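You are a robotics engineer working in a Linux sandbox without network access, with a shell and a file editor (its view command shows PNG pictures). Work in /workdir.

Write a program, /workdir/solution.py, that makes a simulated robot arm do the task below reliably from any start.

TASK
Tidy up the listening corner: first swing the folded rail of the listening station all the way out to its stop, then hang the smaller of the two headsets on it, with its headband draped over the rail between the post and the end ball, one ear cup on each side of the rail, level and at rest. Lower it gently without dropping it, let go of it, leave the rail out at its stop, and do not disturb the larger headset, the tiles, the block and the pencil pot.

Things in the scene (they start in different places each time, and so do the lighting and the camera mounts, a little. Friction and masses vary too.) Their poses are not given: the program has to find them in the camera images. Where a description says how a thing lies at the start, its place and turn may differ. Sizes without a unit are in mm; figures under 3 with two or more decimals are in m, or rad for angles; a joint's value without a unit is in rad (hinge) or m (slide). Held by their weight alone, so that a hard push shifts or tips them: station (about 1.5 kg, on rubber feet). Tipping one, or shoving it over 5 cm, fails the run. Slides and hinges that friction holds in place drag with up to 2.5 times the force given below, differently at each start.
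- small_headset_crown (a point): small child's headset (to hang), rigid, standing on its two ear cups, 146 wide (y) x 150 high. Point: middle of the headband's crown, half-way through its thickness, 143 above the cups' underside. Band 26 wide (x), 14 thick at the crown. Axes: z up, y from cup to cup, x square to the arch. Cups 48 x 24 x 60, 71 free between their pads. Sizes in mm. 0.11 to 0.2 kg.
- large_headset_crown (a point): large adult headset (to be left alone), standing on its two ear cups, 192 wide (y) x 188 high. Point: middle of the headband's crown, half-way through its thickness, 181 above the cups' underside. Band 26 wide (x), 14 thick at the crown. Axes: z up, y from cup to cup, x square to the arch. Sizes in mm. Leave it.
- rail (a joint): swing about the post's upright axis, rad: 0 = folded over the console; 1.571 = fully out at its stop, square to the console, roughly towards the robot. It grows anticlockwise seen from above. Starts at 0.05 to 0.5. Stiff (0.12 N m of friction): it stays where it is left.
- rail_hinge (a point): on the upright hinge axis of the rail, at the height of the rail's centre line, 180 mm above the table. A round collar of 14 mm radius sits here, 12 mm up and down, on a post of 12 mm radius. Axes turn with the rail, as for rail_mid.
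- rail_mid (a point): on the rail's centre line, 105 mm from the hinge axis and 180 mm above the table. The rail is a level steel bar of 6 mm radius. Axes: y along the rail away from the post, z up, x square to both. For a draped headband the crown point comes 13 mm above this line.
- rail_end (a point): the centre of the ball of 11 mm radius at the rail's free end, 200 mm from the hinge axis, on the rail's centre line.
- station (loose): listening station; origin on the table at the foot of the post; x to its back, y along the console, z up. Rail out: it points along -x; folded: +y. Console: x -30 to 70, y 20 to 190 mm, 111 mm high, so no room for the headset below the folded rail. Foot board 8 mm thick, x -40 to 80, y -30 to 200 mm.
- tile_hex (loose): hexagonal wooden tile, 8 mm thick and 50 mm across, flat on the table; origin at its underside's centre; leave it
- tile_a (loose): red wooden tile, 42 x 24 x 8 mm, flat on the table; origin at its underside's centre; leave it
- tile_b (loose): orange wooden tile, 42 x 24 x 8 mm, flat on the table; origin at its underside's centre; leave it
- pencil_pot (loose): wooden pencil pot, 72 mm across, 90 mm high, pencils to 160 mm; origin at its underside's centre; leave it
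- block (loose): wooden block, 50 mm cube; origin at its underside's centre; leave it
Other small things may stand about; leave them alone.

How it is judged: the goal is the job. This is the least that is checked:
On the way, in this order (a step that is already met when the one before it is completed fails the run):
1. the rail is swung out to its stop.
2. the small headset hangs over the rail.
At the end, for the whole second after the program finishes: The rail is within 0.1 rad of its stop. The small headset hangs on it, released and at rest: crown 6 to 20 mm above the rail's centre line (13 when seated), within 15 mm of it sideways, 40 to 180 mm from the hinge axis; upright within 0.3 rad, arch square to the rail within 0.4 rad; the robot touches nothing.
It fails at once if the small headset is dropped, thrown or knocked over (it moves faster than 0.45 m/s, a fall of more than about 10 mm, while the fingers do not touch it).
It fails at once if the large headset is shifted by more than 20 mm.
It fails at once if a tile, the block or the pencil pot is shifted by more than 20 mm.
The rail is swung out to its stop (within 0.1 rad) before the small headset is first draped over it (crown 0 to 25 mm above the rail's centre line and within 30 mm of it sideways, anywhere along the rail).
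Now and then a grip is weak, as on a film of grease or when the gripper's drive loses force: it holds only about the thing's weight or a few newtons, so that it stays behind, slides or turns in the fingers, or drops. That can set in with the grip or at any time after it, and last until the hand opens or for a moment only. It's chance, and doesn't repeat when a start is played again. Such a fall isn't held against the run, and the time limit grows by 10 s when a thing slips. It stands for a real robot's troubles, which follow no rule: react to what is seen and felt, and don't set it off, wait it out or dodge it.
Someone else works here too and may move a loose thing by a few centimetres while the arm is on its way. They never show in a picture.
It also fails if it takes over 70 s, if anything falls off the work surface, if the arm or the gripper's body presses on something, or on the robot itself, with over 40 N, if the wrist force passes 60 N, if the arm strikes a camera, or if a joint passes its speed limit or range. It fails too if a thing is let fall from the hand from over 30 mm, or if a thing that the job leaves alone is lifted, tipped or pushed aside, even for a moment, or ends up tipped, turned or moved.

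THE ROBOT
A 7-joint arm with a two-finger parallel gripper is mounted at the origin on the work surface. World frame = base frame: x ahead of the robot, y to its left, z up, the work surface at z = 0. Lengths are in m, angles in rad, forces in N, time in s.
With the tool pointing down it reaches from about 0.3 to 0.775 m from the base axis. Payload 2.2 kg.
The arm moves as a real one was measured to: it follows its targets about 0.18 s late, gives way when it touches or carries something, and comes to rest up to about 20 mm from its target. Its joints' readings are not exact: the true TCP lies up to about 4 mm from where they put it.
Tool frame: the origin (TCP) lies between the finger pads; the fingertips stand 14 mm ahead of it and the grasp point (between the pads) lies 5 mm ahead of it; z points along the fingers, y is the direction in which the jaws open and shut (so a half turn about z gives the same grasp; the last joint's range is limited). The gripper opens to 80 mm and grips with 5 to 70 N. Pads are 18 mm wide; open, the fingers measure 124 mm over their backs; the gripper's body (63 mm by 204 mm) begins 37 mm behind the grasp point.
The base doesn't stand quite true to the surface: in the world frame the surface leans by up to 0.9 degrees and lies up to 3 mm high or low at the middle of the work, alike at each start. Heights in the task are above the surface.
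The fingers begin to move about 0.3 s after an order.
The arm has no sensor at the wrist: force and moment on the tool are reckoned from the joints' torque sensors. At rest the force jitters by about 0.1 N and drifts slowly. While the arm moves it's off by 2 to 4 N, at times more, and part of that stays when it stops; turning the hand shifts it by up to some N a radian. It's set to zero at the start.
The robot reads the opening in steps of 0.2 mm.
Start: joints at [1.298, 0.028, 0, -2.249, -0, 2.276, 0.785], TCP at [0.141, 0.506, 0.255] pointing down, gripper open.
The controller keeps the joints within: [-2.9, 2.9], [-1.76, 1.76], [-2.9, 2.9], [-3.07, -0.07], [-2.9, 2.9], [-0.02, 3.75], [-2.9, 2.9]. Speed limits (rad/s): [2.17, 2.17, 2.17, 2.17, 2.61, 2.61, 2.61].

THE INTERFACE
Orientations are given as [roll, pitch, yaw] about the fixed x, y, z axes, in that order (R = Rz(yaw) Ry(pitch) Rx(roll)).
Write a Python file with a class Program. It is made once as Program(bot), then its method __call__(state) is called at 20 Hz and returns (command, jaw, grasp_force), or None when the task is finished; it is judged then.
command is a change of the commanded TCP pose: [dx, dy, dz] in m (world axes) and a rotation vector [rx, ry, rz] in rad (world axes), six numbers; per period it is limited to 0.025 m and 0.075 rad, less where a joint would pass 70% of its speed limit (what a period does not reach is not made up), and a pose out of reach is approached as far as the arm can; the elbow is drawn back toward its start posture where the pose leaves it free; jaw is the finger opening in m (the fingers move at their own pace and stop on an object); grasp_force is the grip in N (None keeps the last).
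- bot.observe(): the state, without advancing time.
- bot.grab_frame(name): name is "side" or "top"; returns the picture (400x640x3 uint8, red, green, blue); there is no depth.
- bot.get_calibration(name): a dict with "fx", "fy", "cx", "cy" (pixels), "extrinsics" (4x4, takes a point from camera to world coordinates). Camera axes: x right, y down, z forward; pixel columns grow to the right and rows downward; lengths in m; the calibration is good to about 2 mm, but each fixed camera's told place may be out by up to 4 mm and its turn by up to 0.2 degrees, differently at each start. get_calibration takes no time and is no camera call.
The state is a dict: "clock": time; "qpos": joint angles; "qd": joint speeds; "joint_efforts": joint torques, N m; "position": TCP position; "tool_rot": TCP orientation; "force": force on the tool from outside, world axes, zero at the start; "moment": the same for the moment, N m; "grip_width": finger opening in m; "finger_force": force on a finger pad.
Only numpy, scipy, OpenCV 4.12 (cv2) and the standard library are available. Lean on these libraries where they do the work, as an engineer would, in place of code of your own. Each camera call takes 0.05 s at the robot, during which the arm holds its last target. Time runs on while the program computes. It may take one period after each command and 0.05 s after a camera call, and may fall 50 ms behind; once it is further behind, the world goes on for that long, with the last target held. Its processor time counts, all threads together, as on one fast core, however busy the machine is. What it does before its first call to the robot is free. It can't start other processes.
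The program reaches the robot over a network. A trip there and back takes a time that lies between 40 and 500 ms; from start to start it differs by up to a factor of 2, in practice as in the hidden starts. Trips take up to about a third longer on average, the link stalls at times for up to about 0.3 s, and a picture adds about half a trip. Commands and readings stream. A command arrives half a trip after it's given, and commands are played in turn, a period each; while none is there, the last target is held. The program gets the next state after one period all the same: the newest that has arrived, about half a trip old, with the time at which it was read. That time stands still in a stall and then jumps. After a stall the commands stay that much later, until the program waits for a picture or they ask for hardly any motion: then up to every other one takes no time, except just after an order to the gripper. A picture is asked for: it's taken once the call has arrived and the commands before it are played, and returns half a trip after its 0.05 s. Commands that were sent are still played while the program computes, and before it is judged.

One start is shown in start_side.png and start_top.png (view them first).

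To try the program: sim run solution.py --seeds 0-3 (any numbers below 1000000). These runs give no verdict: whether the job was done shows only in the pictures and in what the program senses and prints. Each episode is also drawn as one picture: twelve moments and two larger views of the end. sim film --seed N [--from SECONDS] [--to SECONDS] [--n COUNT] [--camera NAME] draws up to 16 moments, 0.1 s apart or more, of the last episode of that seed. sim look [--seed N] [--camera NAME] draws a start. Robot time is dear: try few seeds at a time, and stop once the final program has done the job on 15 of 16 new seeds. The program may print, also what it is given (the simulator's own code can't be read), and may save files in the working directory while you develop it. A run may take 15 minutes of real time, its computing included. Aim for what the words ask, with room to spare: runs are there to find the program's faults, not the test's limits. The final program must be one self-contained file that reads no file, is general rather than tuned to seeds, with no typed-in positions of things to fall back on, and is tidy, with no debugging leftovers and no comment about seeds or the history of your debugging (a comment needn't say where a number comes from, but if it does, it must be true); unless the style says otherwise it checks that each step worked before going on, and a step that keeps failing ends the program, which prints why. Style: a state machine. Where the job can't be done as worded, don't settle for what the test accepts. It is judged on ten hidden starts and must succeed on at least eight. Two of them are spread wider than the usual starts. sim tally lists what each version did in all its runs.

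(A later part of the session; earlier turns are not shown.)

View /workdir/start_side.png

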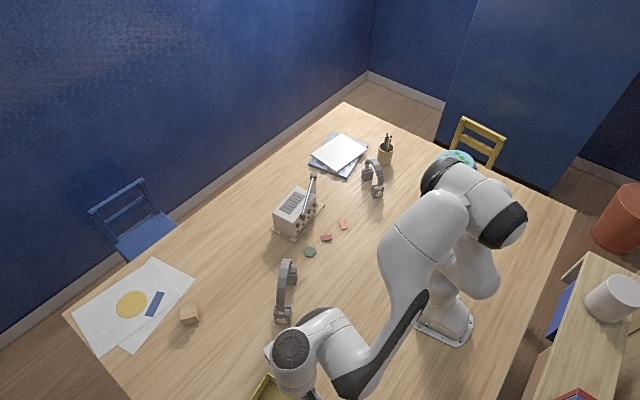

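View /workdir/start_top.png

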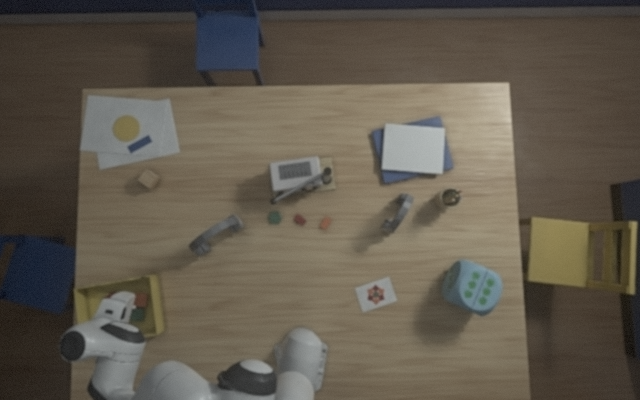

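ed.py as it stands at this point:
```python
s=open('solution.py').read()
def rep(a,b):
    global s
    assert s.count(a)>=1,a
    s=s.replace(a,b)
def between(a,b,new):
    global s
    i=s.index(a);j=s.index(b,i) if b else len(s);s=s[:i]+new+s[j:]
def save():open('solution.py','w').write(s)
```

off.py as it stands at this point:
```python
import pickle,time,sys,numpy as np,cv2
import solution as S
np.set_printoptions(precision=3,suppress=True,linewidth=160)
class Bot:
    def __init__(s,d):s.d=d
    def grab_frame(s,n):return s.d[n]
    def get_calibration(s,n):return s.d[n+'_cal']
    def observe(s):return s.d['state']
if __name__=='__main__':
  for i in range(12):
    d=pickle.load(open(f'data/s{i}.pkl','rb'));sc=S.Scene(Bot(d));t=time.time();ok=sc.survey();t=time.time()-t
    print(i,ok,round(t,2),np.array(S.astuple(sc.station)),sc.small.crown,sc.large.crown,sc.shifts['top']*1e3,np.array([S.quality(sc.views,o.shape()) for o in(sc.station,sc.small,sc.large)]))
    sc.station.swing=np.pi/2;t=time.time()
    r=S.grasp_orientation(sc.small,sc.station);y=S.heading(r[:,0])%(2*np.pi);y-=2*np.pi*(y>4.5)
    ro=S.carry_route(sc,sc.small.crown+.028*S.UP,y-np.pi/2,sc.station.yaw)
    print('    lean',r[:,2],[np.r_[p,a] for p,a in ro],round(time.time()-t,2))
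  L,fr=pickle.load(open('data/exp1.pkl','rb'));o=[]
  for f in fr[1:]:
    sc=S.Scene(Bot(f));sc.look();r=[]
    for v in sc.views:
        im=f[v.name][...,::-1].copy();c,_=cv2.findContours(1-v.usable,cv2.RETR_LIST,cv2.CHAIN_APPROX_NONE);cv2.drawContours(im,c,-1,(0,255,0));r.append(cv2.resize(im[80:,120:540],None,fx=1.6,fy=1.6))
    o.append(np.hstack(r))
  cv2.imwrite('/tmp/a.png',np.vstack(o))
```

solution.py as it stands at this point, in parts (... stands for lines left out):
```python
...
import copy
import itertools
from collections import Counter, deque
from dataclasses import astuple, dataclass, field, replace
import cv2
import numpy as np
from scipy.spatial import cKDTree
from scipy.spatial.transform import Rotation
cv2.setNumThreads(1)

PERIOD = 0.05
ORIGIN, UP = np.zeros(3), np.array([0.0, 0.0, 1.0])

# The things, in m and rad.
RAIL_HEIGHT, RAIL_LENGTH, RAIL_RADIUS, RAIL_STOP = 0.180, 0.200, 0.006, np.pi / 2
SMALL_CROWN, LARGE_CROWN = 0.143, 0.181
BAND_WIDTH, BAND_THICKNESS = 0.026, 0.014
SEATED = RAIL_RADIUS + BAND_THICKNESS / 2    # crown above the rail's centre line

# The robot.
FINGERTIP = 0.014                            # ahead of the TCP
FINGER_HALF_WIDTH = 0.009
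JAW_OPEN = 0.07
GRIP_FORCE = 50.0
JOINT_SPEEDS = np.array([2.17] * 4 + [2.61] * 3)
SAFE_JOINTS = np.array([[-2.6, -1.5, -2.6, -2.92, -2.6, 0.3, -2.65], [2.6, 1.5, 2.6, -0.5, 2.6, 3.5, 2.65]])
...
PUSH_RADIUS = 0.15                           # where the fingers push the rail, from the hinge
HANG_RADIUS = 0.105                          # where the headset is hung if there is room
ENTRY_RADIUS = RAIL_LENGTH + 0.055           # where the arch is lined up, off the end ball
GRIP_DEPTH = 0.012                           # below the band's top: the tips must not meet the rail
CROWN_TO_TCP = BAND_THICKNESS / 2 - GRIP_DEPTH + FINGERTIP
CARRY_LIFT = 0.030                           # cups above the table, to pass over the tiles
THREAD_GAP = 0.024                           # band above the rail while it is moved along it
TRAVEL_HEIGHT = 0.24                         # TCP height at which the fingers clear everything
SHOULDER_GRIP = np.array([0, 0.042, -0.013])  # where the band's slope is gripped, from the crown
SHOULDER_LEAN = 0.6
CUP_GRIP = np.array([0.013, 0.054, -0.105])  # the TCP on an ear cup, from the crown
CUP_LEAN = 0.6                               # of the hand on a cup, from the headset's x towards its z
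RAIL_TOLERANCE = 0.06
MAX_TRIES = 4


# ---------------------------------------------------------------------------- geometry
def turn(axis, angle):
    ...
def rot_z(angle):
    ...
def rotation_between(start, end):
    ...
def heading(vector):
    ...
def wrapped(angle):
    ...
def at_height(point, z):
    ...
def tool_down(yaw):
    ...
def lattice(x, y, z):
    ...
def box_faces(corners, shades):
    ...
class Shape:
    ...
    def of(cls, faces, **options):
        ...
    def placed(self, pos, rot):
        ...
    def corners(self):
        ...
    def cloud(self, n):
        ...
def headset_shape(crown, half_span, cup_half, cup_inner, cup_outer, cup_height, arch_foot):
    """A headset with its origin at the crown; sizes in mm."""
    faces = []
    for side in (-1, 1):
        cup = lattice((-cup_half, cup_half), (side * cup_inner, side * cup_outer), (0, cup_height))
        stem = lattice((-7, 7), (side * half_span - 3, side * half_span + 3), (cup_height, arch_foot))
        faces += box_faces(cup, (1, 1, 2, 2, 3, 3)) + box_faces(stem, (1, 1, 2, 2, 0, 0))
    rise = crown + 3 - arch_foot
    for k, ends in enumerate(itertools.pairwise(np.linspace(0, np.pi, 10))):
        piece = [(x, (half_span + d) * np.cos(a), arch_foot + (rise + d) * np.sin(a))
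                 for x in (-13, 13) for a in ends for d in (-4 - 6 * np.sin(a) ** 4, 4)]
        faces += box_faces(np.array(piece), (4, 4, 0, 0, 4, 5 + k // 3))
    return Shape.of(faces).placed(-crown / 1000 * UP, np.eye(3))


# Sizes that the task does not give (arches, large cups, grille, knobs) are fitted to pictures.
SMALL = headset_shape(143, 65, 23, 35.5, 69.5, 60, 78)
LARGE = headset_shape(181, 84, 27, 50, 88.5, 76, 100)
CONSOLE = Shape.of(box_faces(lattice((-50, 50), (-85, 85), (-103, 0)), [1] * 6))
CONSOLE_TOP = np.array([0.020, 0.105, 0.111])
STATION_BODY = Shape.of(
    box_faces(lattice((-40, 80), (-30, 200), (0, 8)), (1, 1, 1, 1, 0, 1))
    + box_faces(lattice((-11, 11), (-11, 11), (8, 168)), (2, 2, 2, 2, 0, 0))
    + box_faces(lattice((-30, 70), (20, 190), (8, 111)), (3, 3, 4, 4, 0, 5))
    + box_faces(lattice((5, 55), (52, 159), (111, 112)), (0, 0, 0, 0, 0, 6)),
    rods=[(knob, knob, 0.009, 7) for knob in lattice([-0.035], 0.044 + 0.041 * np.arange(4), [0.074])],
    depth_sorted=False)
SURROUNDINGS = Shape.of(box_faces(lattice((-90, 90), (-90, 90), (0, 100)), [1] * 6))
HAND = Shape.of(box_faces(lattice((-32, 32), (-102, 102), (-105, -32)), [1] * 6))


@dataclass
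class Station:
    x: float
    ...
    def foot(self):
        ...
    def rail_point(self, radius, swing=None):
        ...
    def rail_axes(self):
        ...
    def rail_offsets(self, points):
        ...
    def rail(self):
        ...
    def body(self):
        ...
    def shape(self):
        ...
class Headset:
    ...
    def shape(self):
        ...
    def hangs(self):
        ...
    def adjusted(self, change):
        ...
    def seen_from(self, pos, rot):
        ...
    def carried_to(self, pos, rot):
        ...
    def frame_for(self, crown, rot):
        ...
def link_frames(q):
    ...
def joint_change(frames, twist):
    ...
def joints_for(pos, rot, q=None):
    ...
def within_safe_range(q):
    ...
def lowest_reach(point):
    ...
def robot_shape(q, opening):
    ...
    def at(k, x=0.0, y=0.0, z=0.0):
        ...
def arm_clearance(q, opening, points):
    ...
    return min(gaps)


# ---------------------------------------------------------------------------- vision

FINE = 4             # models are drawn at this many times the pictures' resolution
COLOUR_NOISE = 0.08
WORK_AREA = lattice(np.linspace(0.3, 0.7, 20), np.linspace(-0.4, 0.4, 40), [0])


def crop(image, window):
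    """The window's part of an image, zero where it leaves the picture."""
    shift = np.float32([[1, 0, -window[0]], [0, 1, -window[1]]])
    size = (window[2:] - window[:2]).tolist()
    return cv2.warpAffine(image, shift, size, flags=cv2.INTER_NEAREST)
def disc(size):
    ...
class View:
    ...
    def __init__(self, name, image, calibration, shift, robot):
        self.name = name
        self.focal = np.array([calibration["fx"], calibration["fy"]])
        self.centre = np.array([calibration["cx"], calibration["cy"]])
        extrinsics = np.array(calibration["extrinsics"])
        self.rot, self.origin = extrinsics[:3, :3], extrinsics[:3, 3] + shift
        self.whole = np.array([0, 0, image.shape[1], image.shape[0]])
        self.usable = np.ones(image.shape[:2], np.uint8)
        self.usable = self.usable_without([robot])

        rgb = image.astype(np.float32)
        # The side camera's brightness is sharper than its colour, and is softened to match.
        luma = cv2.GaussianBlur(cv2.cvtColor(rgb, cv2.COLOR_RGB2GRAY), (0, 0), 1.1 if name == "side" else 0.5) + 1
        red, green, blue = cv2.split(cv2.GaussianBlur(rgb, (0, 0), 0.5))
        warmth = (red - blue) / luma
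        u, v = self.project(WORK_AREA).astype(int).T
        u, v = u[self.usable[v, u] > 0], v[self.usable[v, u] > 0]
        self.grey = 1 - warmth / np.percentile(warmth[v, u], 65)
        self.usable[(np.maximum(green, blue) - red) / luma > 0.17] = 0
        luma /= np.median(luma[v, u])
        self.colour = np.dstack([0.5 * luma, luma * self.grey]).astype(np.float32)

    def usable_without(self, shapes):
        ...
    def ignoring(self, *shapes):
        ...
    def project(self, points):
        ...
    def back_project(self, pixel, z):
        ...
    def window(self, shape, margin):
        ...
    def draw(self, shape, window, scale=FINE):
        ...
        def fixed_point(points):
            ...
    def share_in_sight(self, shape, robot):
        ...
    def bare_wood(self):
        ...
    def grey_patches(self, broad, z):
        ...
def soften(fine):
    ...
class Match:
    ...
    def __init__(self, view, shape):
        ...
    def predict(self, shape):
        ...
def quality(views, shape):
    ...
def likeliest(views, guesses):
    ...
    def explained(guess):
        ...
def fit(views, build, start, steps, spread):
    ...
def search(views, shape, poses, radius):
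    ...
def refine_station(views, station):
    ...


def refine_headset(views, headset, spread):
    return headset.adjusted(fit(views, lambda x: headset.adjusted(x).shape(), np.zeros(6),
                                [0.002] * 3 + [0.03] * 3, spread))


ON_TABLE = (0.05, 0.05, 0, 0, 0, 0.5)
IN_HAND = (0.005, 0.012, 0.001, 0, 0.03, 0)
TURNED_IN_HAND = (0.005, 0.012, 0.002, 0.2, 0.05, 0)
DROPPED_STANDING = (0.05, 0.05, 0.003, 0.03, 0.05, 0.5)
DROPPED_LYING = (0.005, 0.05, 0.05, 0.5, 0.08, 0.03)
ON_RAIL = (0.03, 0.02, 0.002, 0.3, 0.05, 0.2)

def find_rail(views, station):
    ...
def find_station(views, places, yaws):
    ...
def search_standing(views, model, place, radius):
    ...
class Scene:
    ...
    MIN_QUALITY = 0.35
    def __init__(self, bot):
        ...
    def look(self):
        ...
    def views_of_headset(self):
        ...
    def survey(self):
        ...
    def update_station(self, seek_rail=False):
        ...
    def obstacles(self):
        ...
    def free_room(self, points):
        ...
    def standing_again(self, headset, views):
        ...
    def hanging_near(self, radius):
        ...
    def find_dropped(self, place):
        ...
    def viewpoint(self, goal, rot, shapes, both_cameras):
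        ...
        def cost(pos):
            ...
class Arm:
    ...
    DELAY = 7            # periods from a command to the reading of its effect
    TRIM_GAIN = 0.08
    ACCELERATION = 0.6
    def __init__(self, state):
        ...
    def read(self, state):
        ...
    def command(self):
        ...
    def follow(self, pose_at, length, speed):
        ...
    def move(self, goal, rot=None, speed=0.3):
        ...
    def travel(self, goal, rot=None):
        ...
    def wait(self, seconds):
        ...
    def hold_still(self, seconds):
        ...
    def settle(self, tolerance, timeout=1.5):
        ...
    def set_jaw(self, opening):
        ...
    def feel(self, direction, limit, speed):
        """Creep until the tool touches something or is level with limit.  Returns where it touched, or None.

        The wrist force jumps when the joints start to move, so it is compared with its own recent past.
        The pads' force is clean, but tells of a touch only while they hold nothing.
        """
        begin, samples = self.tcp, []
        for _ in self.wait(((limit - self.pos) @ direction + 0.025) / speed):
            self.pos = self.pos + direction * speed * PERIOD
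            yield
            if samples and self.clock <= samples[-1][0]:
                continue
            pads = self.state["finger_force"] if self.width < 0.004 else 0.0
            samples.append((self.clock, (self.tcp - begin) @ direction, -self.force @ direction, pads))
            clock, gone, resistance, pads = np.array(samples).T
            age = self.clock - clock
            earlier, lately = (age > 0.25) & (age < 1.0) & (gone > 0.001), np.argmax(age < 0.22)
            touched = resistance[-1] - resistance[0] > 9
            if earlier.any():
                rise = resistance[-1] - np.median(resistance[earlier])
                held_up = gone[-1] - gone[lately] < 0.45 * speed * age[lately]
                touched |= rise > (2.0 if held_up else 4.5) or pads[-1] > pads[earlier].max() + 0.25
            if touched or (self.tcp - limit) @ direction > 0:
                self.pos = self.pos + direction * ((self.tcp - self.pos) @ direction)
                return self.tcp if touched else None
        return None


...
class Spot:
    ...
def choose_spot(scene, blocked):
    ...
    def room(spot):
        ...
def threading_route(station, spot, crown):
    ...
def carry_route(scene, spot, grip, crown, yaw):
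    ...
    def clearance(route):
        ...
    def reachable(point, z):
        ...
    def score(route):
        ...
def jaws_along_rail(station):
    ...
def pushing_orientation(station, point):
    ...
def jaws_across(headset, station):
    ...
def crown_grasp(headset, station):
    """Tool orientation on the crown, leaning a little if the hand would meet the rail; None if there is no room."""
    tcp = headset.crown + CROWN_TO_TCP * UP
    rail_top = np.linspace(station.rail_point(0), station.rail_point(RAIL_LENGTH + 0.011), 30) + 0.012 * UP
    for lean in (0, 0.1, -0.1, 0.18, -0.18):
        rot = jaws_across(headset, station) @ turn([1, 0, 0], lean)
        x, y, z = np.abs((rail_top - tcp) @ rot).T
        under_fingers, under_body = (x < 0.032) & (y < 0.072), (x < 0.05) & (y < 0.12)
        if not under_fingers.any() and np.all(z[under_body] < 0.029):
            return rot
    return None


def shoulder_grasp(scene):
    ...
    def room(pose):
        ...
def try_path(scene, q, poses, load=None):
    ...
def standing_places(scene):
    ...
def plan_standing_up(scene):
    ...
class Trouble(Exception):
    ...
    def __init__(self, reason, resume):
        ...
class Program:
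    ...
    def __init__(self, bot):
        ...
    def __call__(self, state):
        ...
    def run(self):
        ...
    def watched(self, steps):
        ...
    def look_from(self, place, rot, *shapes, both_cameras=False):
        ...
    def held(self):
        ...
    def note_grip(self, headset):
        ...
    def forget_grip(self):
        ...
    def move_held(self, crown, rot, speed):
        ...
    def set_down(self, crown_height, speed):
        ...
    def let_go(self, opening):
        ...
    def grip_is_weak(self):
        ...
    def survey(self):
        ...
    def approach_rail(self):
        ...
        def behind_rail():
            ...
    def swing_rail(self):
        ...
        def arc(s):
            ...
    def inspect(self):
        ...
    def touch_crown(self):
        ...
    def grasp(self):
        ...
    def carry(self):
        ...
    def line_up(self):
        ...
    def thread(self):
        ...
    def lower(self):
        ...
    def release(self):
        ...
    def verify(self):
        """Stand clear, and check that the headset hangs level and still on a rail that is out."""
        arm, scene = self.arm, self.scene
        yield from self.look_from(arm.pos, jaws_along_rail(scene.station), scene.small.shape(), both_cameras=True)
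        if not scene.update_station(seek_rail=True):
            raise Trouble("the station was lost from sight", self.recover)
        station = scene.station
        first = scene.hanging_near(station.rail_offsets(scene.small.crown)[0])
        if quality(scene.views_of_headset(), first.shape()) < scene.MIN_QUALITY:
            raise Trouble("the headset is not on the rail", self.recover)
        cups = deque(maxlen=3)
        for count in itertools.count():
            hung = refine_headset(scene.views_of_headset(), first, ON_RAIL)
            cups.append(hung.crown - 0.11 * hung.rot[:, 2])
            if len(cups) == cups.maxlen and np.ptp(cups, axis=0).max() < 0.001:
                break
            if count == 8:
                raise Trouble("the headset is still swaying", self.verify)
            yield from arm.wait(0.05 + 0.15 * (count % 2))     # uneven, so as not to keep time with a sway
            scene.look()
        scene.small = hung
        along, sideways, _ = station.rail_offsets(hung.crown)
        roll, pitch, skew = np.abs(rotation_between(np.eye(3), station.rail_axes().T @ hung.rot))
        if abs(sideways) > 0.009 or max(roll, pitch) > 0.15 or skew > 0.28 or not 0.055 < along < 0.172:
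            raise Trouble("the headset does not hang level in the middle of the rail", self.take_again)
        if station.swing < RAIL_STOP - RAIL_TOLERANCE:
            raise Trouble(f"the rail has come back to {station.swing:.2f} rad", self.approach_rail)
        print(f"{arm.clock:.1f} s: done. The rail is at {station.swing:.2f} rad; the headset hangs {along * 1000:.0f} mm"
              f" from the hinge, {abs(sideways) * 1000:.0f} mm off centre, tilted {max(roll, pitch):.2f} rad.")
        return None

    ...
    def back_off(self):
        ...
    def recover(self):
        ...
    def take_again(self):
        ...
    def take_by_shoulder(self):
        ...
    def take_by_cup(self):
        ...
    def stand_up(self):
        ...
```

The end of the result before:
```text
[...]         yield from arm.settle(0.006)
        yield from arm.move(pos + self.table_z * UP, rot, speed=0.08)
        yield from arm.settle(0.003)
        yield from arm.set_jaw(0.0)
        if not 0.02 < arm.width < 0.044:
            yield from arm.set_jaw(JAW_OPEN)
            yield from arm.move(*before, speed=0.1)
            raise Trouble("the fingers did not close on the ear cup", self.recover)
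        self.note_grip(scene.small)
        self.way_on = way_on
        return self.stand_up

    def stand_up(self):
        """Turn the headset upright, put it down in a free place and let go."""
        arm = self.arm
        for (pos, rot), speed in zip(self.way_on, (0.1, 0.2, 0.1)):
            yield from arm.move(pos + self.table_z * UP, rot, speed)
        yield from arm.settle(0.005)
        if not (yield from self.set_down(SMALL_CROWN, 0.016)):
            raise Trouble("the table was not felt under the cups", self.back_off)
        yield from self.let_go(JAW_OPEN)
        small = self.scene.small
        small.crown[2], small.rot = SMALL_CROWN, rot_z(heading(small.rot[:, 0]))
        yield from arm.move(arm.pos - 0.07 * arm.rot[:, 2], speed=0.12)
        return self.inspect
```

```bash
cd /workdir; cat > e.py <<'EOF'
from ed import *
rep("SMALL_CROWN, LARGE_CROWN = 0.143, 0.181","SMALL_CROWN = 0.143")
rep("ON_TABLE = (","# How far a headset may differ from its guess: along its x, y, z (m) and about them (rad).\nON_TABLE = (")
rep("SHOULDER_LEAN = 0.6\n","SHOULDER_LEAN = 0.6                          # of the hand on the band's slope, from upright\n")
rep("SURROUNDINGS = Shape","# The space that the cameras must see round a dropped headset.\nSURROUNDINGS = Shape")
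rep("np.linspace(-0.4, 0.4, 40), [0])\n","np.linspace(-0.4, 0.4, 40), [0])    # sampled for the wood's colour\n")
rep("/ luma > 0.17] = 0\n","/ luma > 0.17] = 0     # green and blue things\n")
between('        print(f"{arm.clock:.1f} s: done.','        return None\n\n    # After','''        print(f"{arm.clock:.1f} s: done. The rail is at {station.swing:.2f} rad; "
              f"the headset hangs {along * 1000:.0f} mm from the hinge, "
              f"{abs(sideways) * 1000:.0f} mm off centre, tilted {max(roll, pitch):.2f} rad.")
''')
save()
EOF
python3 e.py; awk 'length>120' solution.py; python3 -c "import solution"; python3 -m pyflakes solution.py 2>&1 | head; md5sum solution.py; sim run solution.py --seeds 100-107
```

```text
d97432ce0f67f14a57d3b6c79f28398a  solution.py
seed 100: ran (36.94 s, 1.16 s of it while the program computed)
  peaks (forces smoothed over 0.04 s; joint_speed as a share of its limit): {'wrist_N': 6.5, 'joint_speed': 0.35}
  printed:
    35.2 s: done. The rail is at 1.56 rad; the headset hangs 105 mm from the hinge, 0 mm off centre, tilted 0.02 rad.
seed 101: ran (58.74 s, 2.63 s of it while the program computed)
  peaks (forces smoothed over 0.04 s; joint_speed as a share of its limit): {'wrist_N': 4.65, 'joint_speed': 0.37}
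  printed:
    15.1 s, touch_crown: the small headset has been moved.
    40.8 s, verify: the headset is still swaying.
    43.3 s, verify: the headset does not hang level in the middle of the rail.
    57.1 s: done. The rail is at 1.57 rad; the headset hangs 107 mm from the hinge, 4 mm off centre, tilted 0.05 rad.
seed 102: ran (36.39 s, 1.33 s of it while the program computed)
  peaks (forces smoothed over 0.04 s; joint_speed as a share of its limit): {'wrist_N': 3.83, 'joint_speed': 0.47}; upsets: ['small_headset was moved 26 mm at 12.0 s']
  printed:
    34.8 s: done. The rail is at 1.57 rad; the headset hangs 104 mm from the hinge, 3 mm off centre, tilted 0.05 rad.
seed 103: ran (37.48 s, 1.29 s of it while the program computed)
  peaks (forces smoothed over 0.04 s; joint_speed as a share of its limit): {'wrist_N': 3.97, 'joint_speed': 0.37}; upsets: ['small_headset was moved 18 mm at 7.8 s']
  printed:
    35.9 s: done. The rail is at 1.59 rad; the headset hangs 107 mm from the hinge, 0 mm off centre, tilted 0.01 rad.
seed 104: ran (50.28 s, 1.81 s of it while the program computed)
  peaks (forces smoothed over 0.04 s; joint_speed as a share of its limit): {'wrist_N': 4.69, 'joint_speed': 0.46}
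  printed:
    21.5 s, carry: the headset slipped out of the fingers.
    48.7 s: done. The rail is at 1.55 rad; the headset hangs 105 mm from the hinge, 1 mm off centre, tilted 0.01 rad.
seed 105: ran (47.2 s, 1.57 s of it while the program computed)
  peaks (forces smoothed over 0.04 s; joint_speed as a share of its limit): {'wrist_N': 4.07, 'joint_speed': 0.35}; upsets: ['small_headset was moved 29 mm at 14.0 s']
  printed:
    14.7 s, touch_crown: the small headset has been moved.
    27.4 s, carry: the grip is weak, so the headset has been put back.
    45.5 s: done. The rail is at 1.57 rad; the headset hangs 104 mm from the hinge, 1 mm off centre, tilted 0.02 rad.
seed 106: ran (36.47 s, 1.07 s of it while the program computed)
  peaks (forces smoothed over 0.04 s; joint_speed as a share of its limit): {'wrist_N': 4.59, 'joint_speed': 0.45}
  printed:
    34.9 s: done. The rail is at 1.57 rad; the headset hangs 103 mm from the hinge, 1 mm off centre, tilted 0.02 rad.
seed 107: ran (36.53 s, 1.23 s of it while the program computed)
  peaks (forces smoothed over 0.04 s; joint_speed as a share of its limit): {'wrist_N': 4.12, 'joint_speed': 0.38}
  printed:
    34.9 s: done. The rail is at 1.56 rad; the headset hangs 102 mm from the hinge, 2 mm off centre, tilted 0.03 rad.
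seed 100 drawn, picture: /workdir/pics/film_55_100.png
seed 101 drawn, picture: /workdir/pics/film_55_101.png
seed 102 drawn, picture: /workdir/pics/film_55_102.png
seed 103 drawn, picture: /workdir/pics/film_55_103.png
seed 104 drawn, picture: /workdir/pics/film_55_104.png
seed 105 drawn, picture: /workdir/pics/film_55_105.png
seed 106 drawn, picture: /workdir/pics/film_55_106.png
seed 107 drawn, picture: /workdir/pics/film_55_107.png
8 run
```

View /workdir/pics/film_55_101.png

View /workdir/pics/film_55_104.png

View /workdir/pics/film_55_105.png

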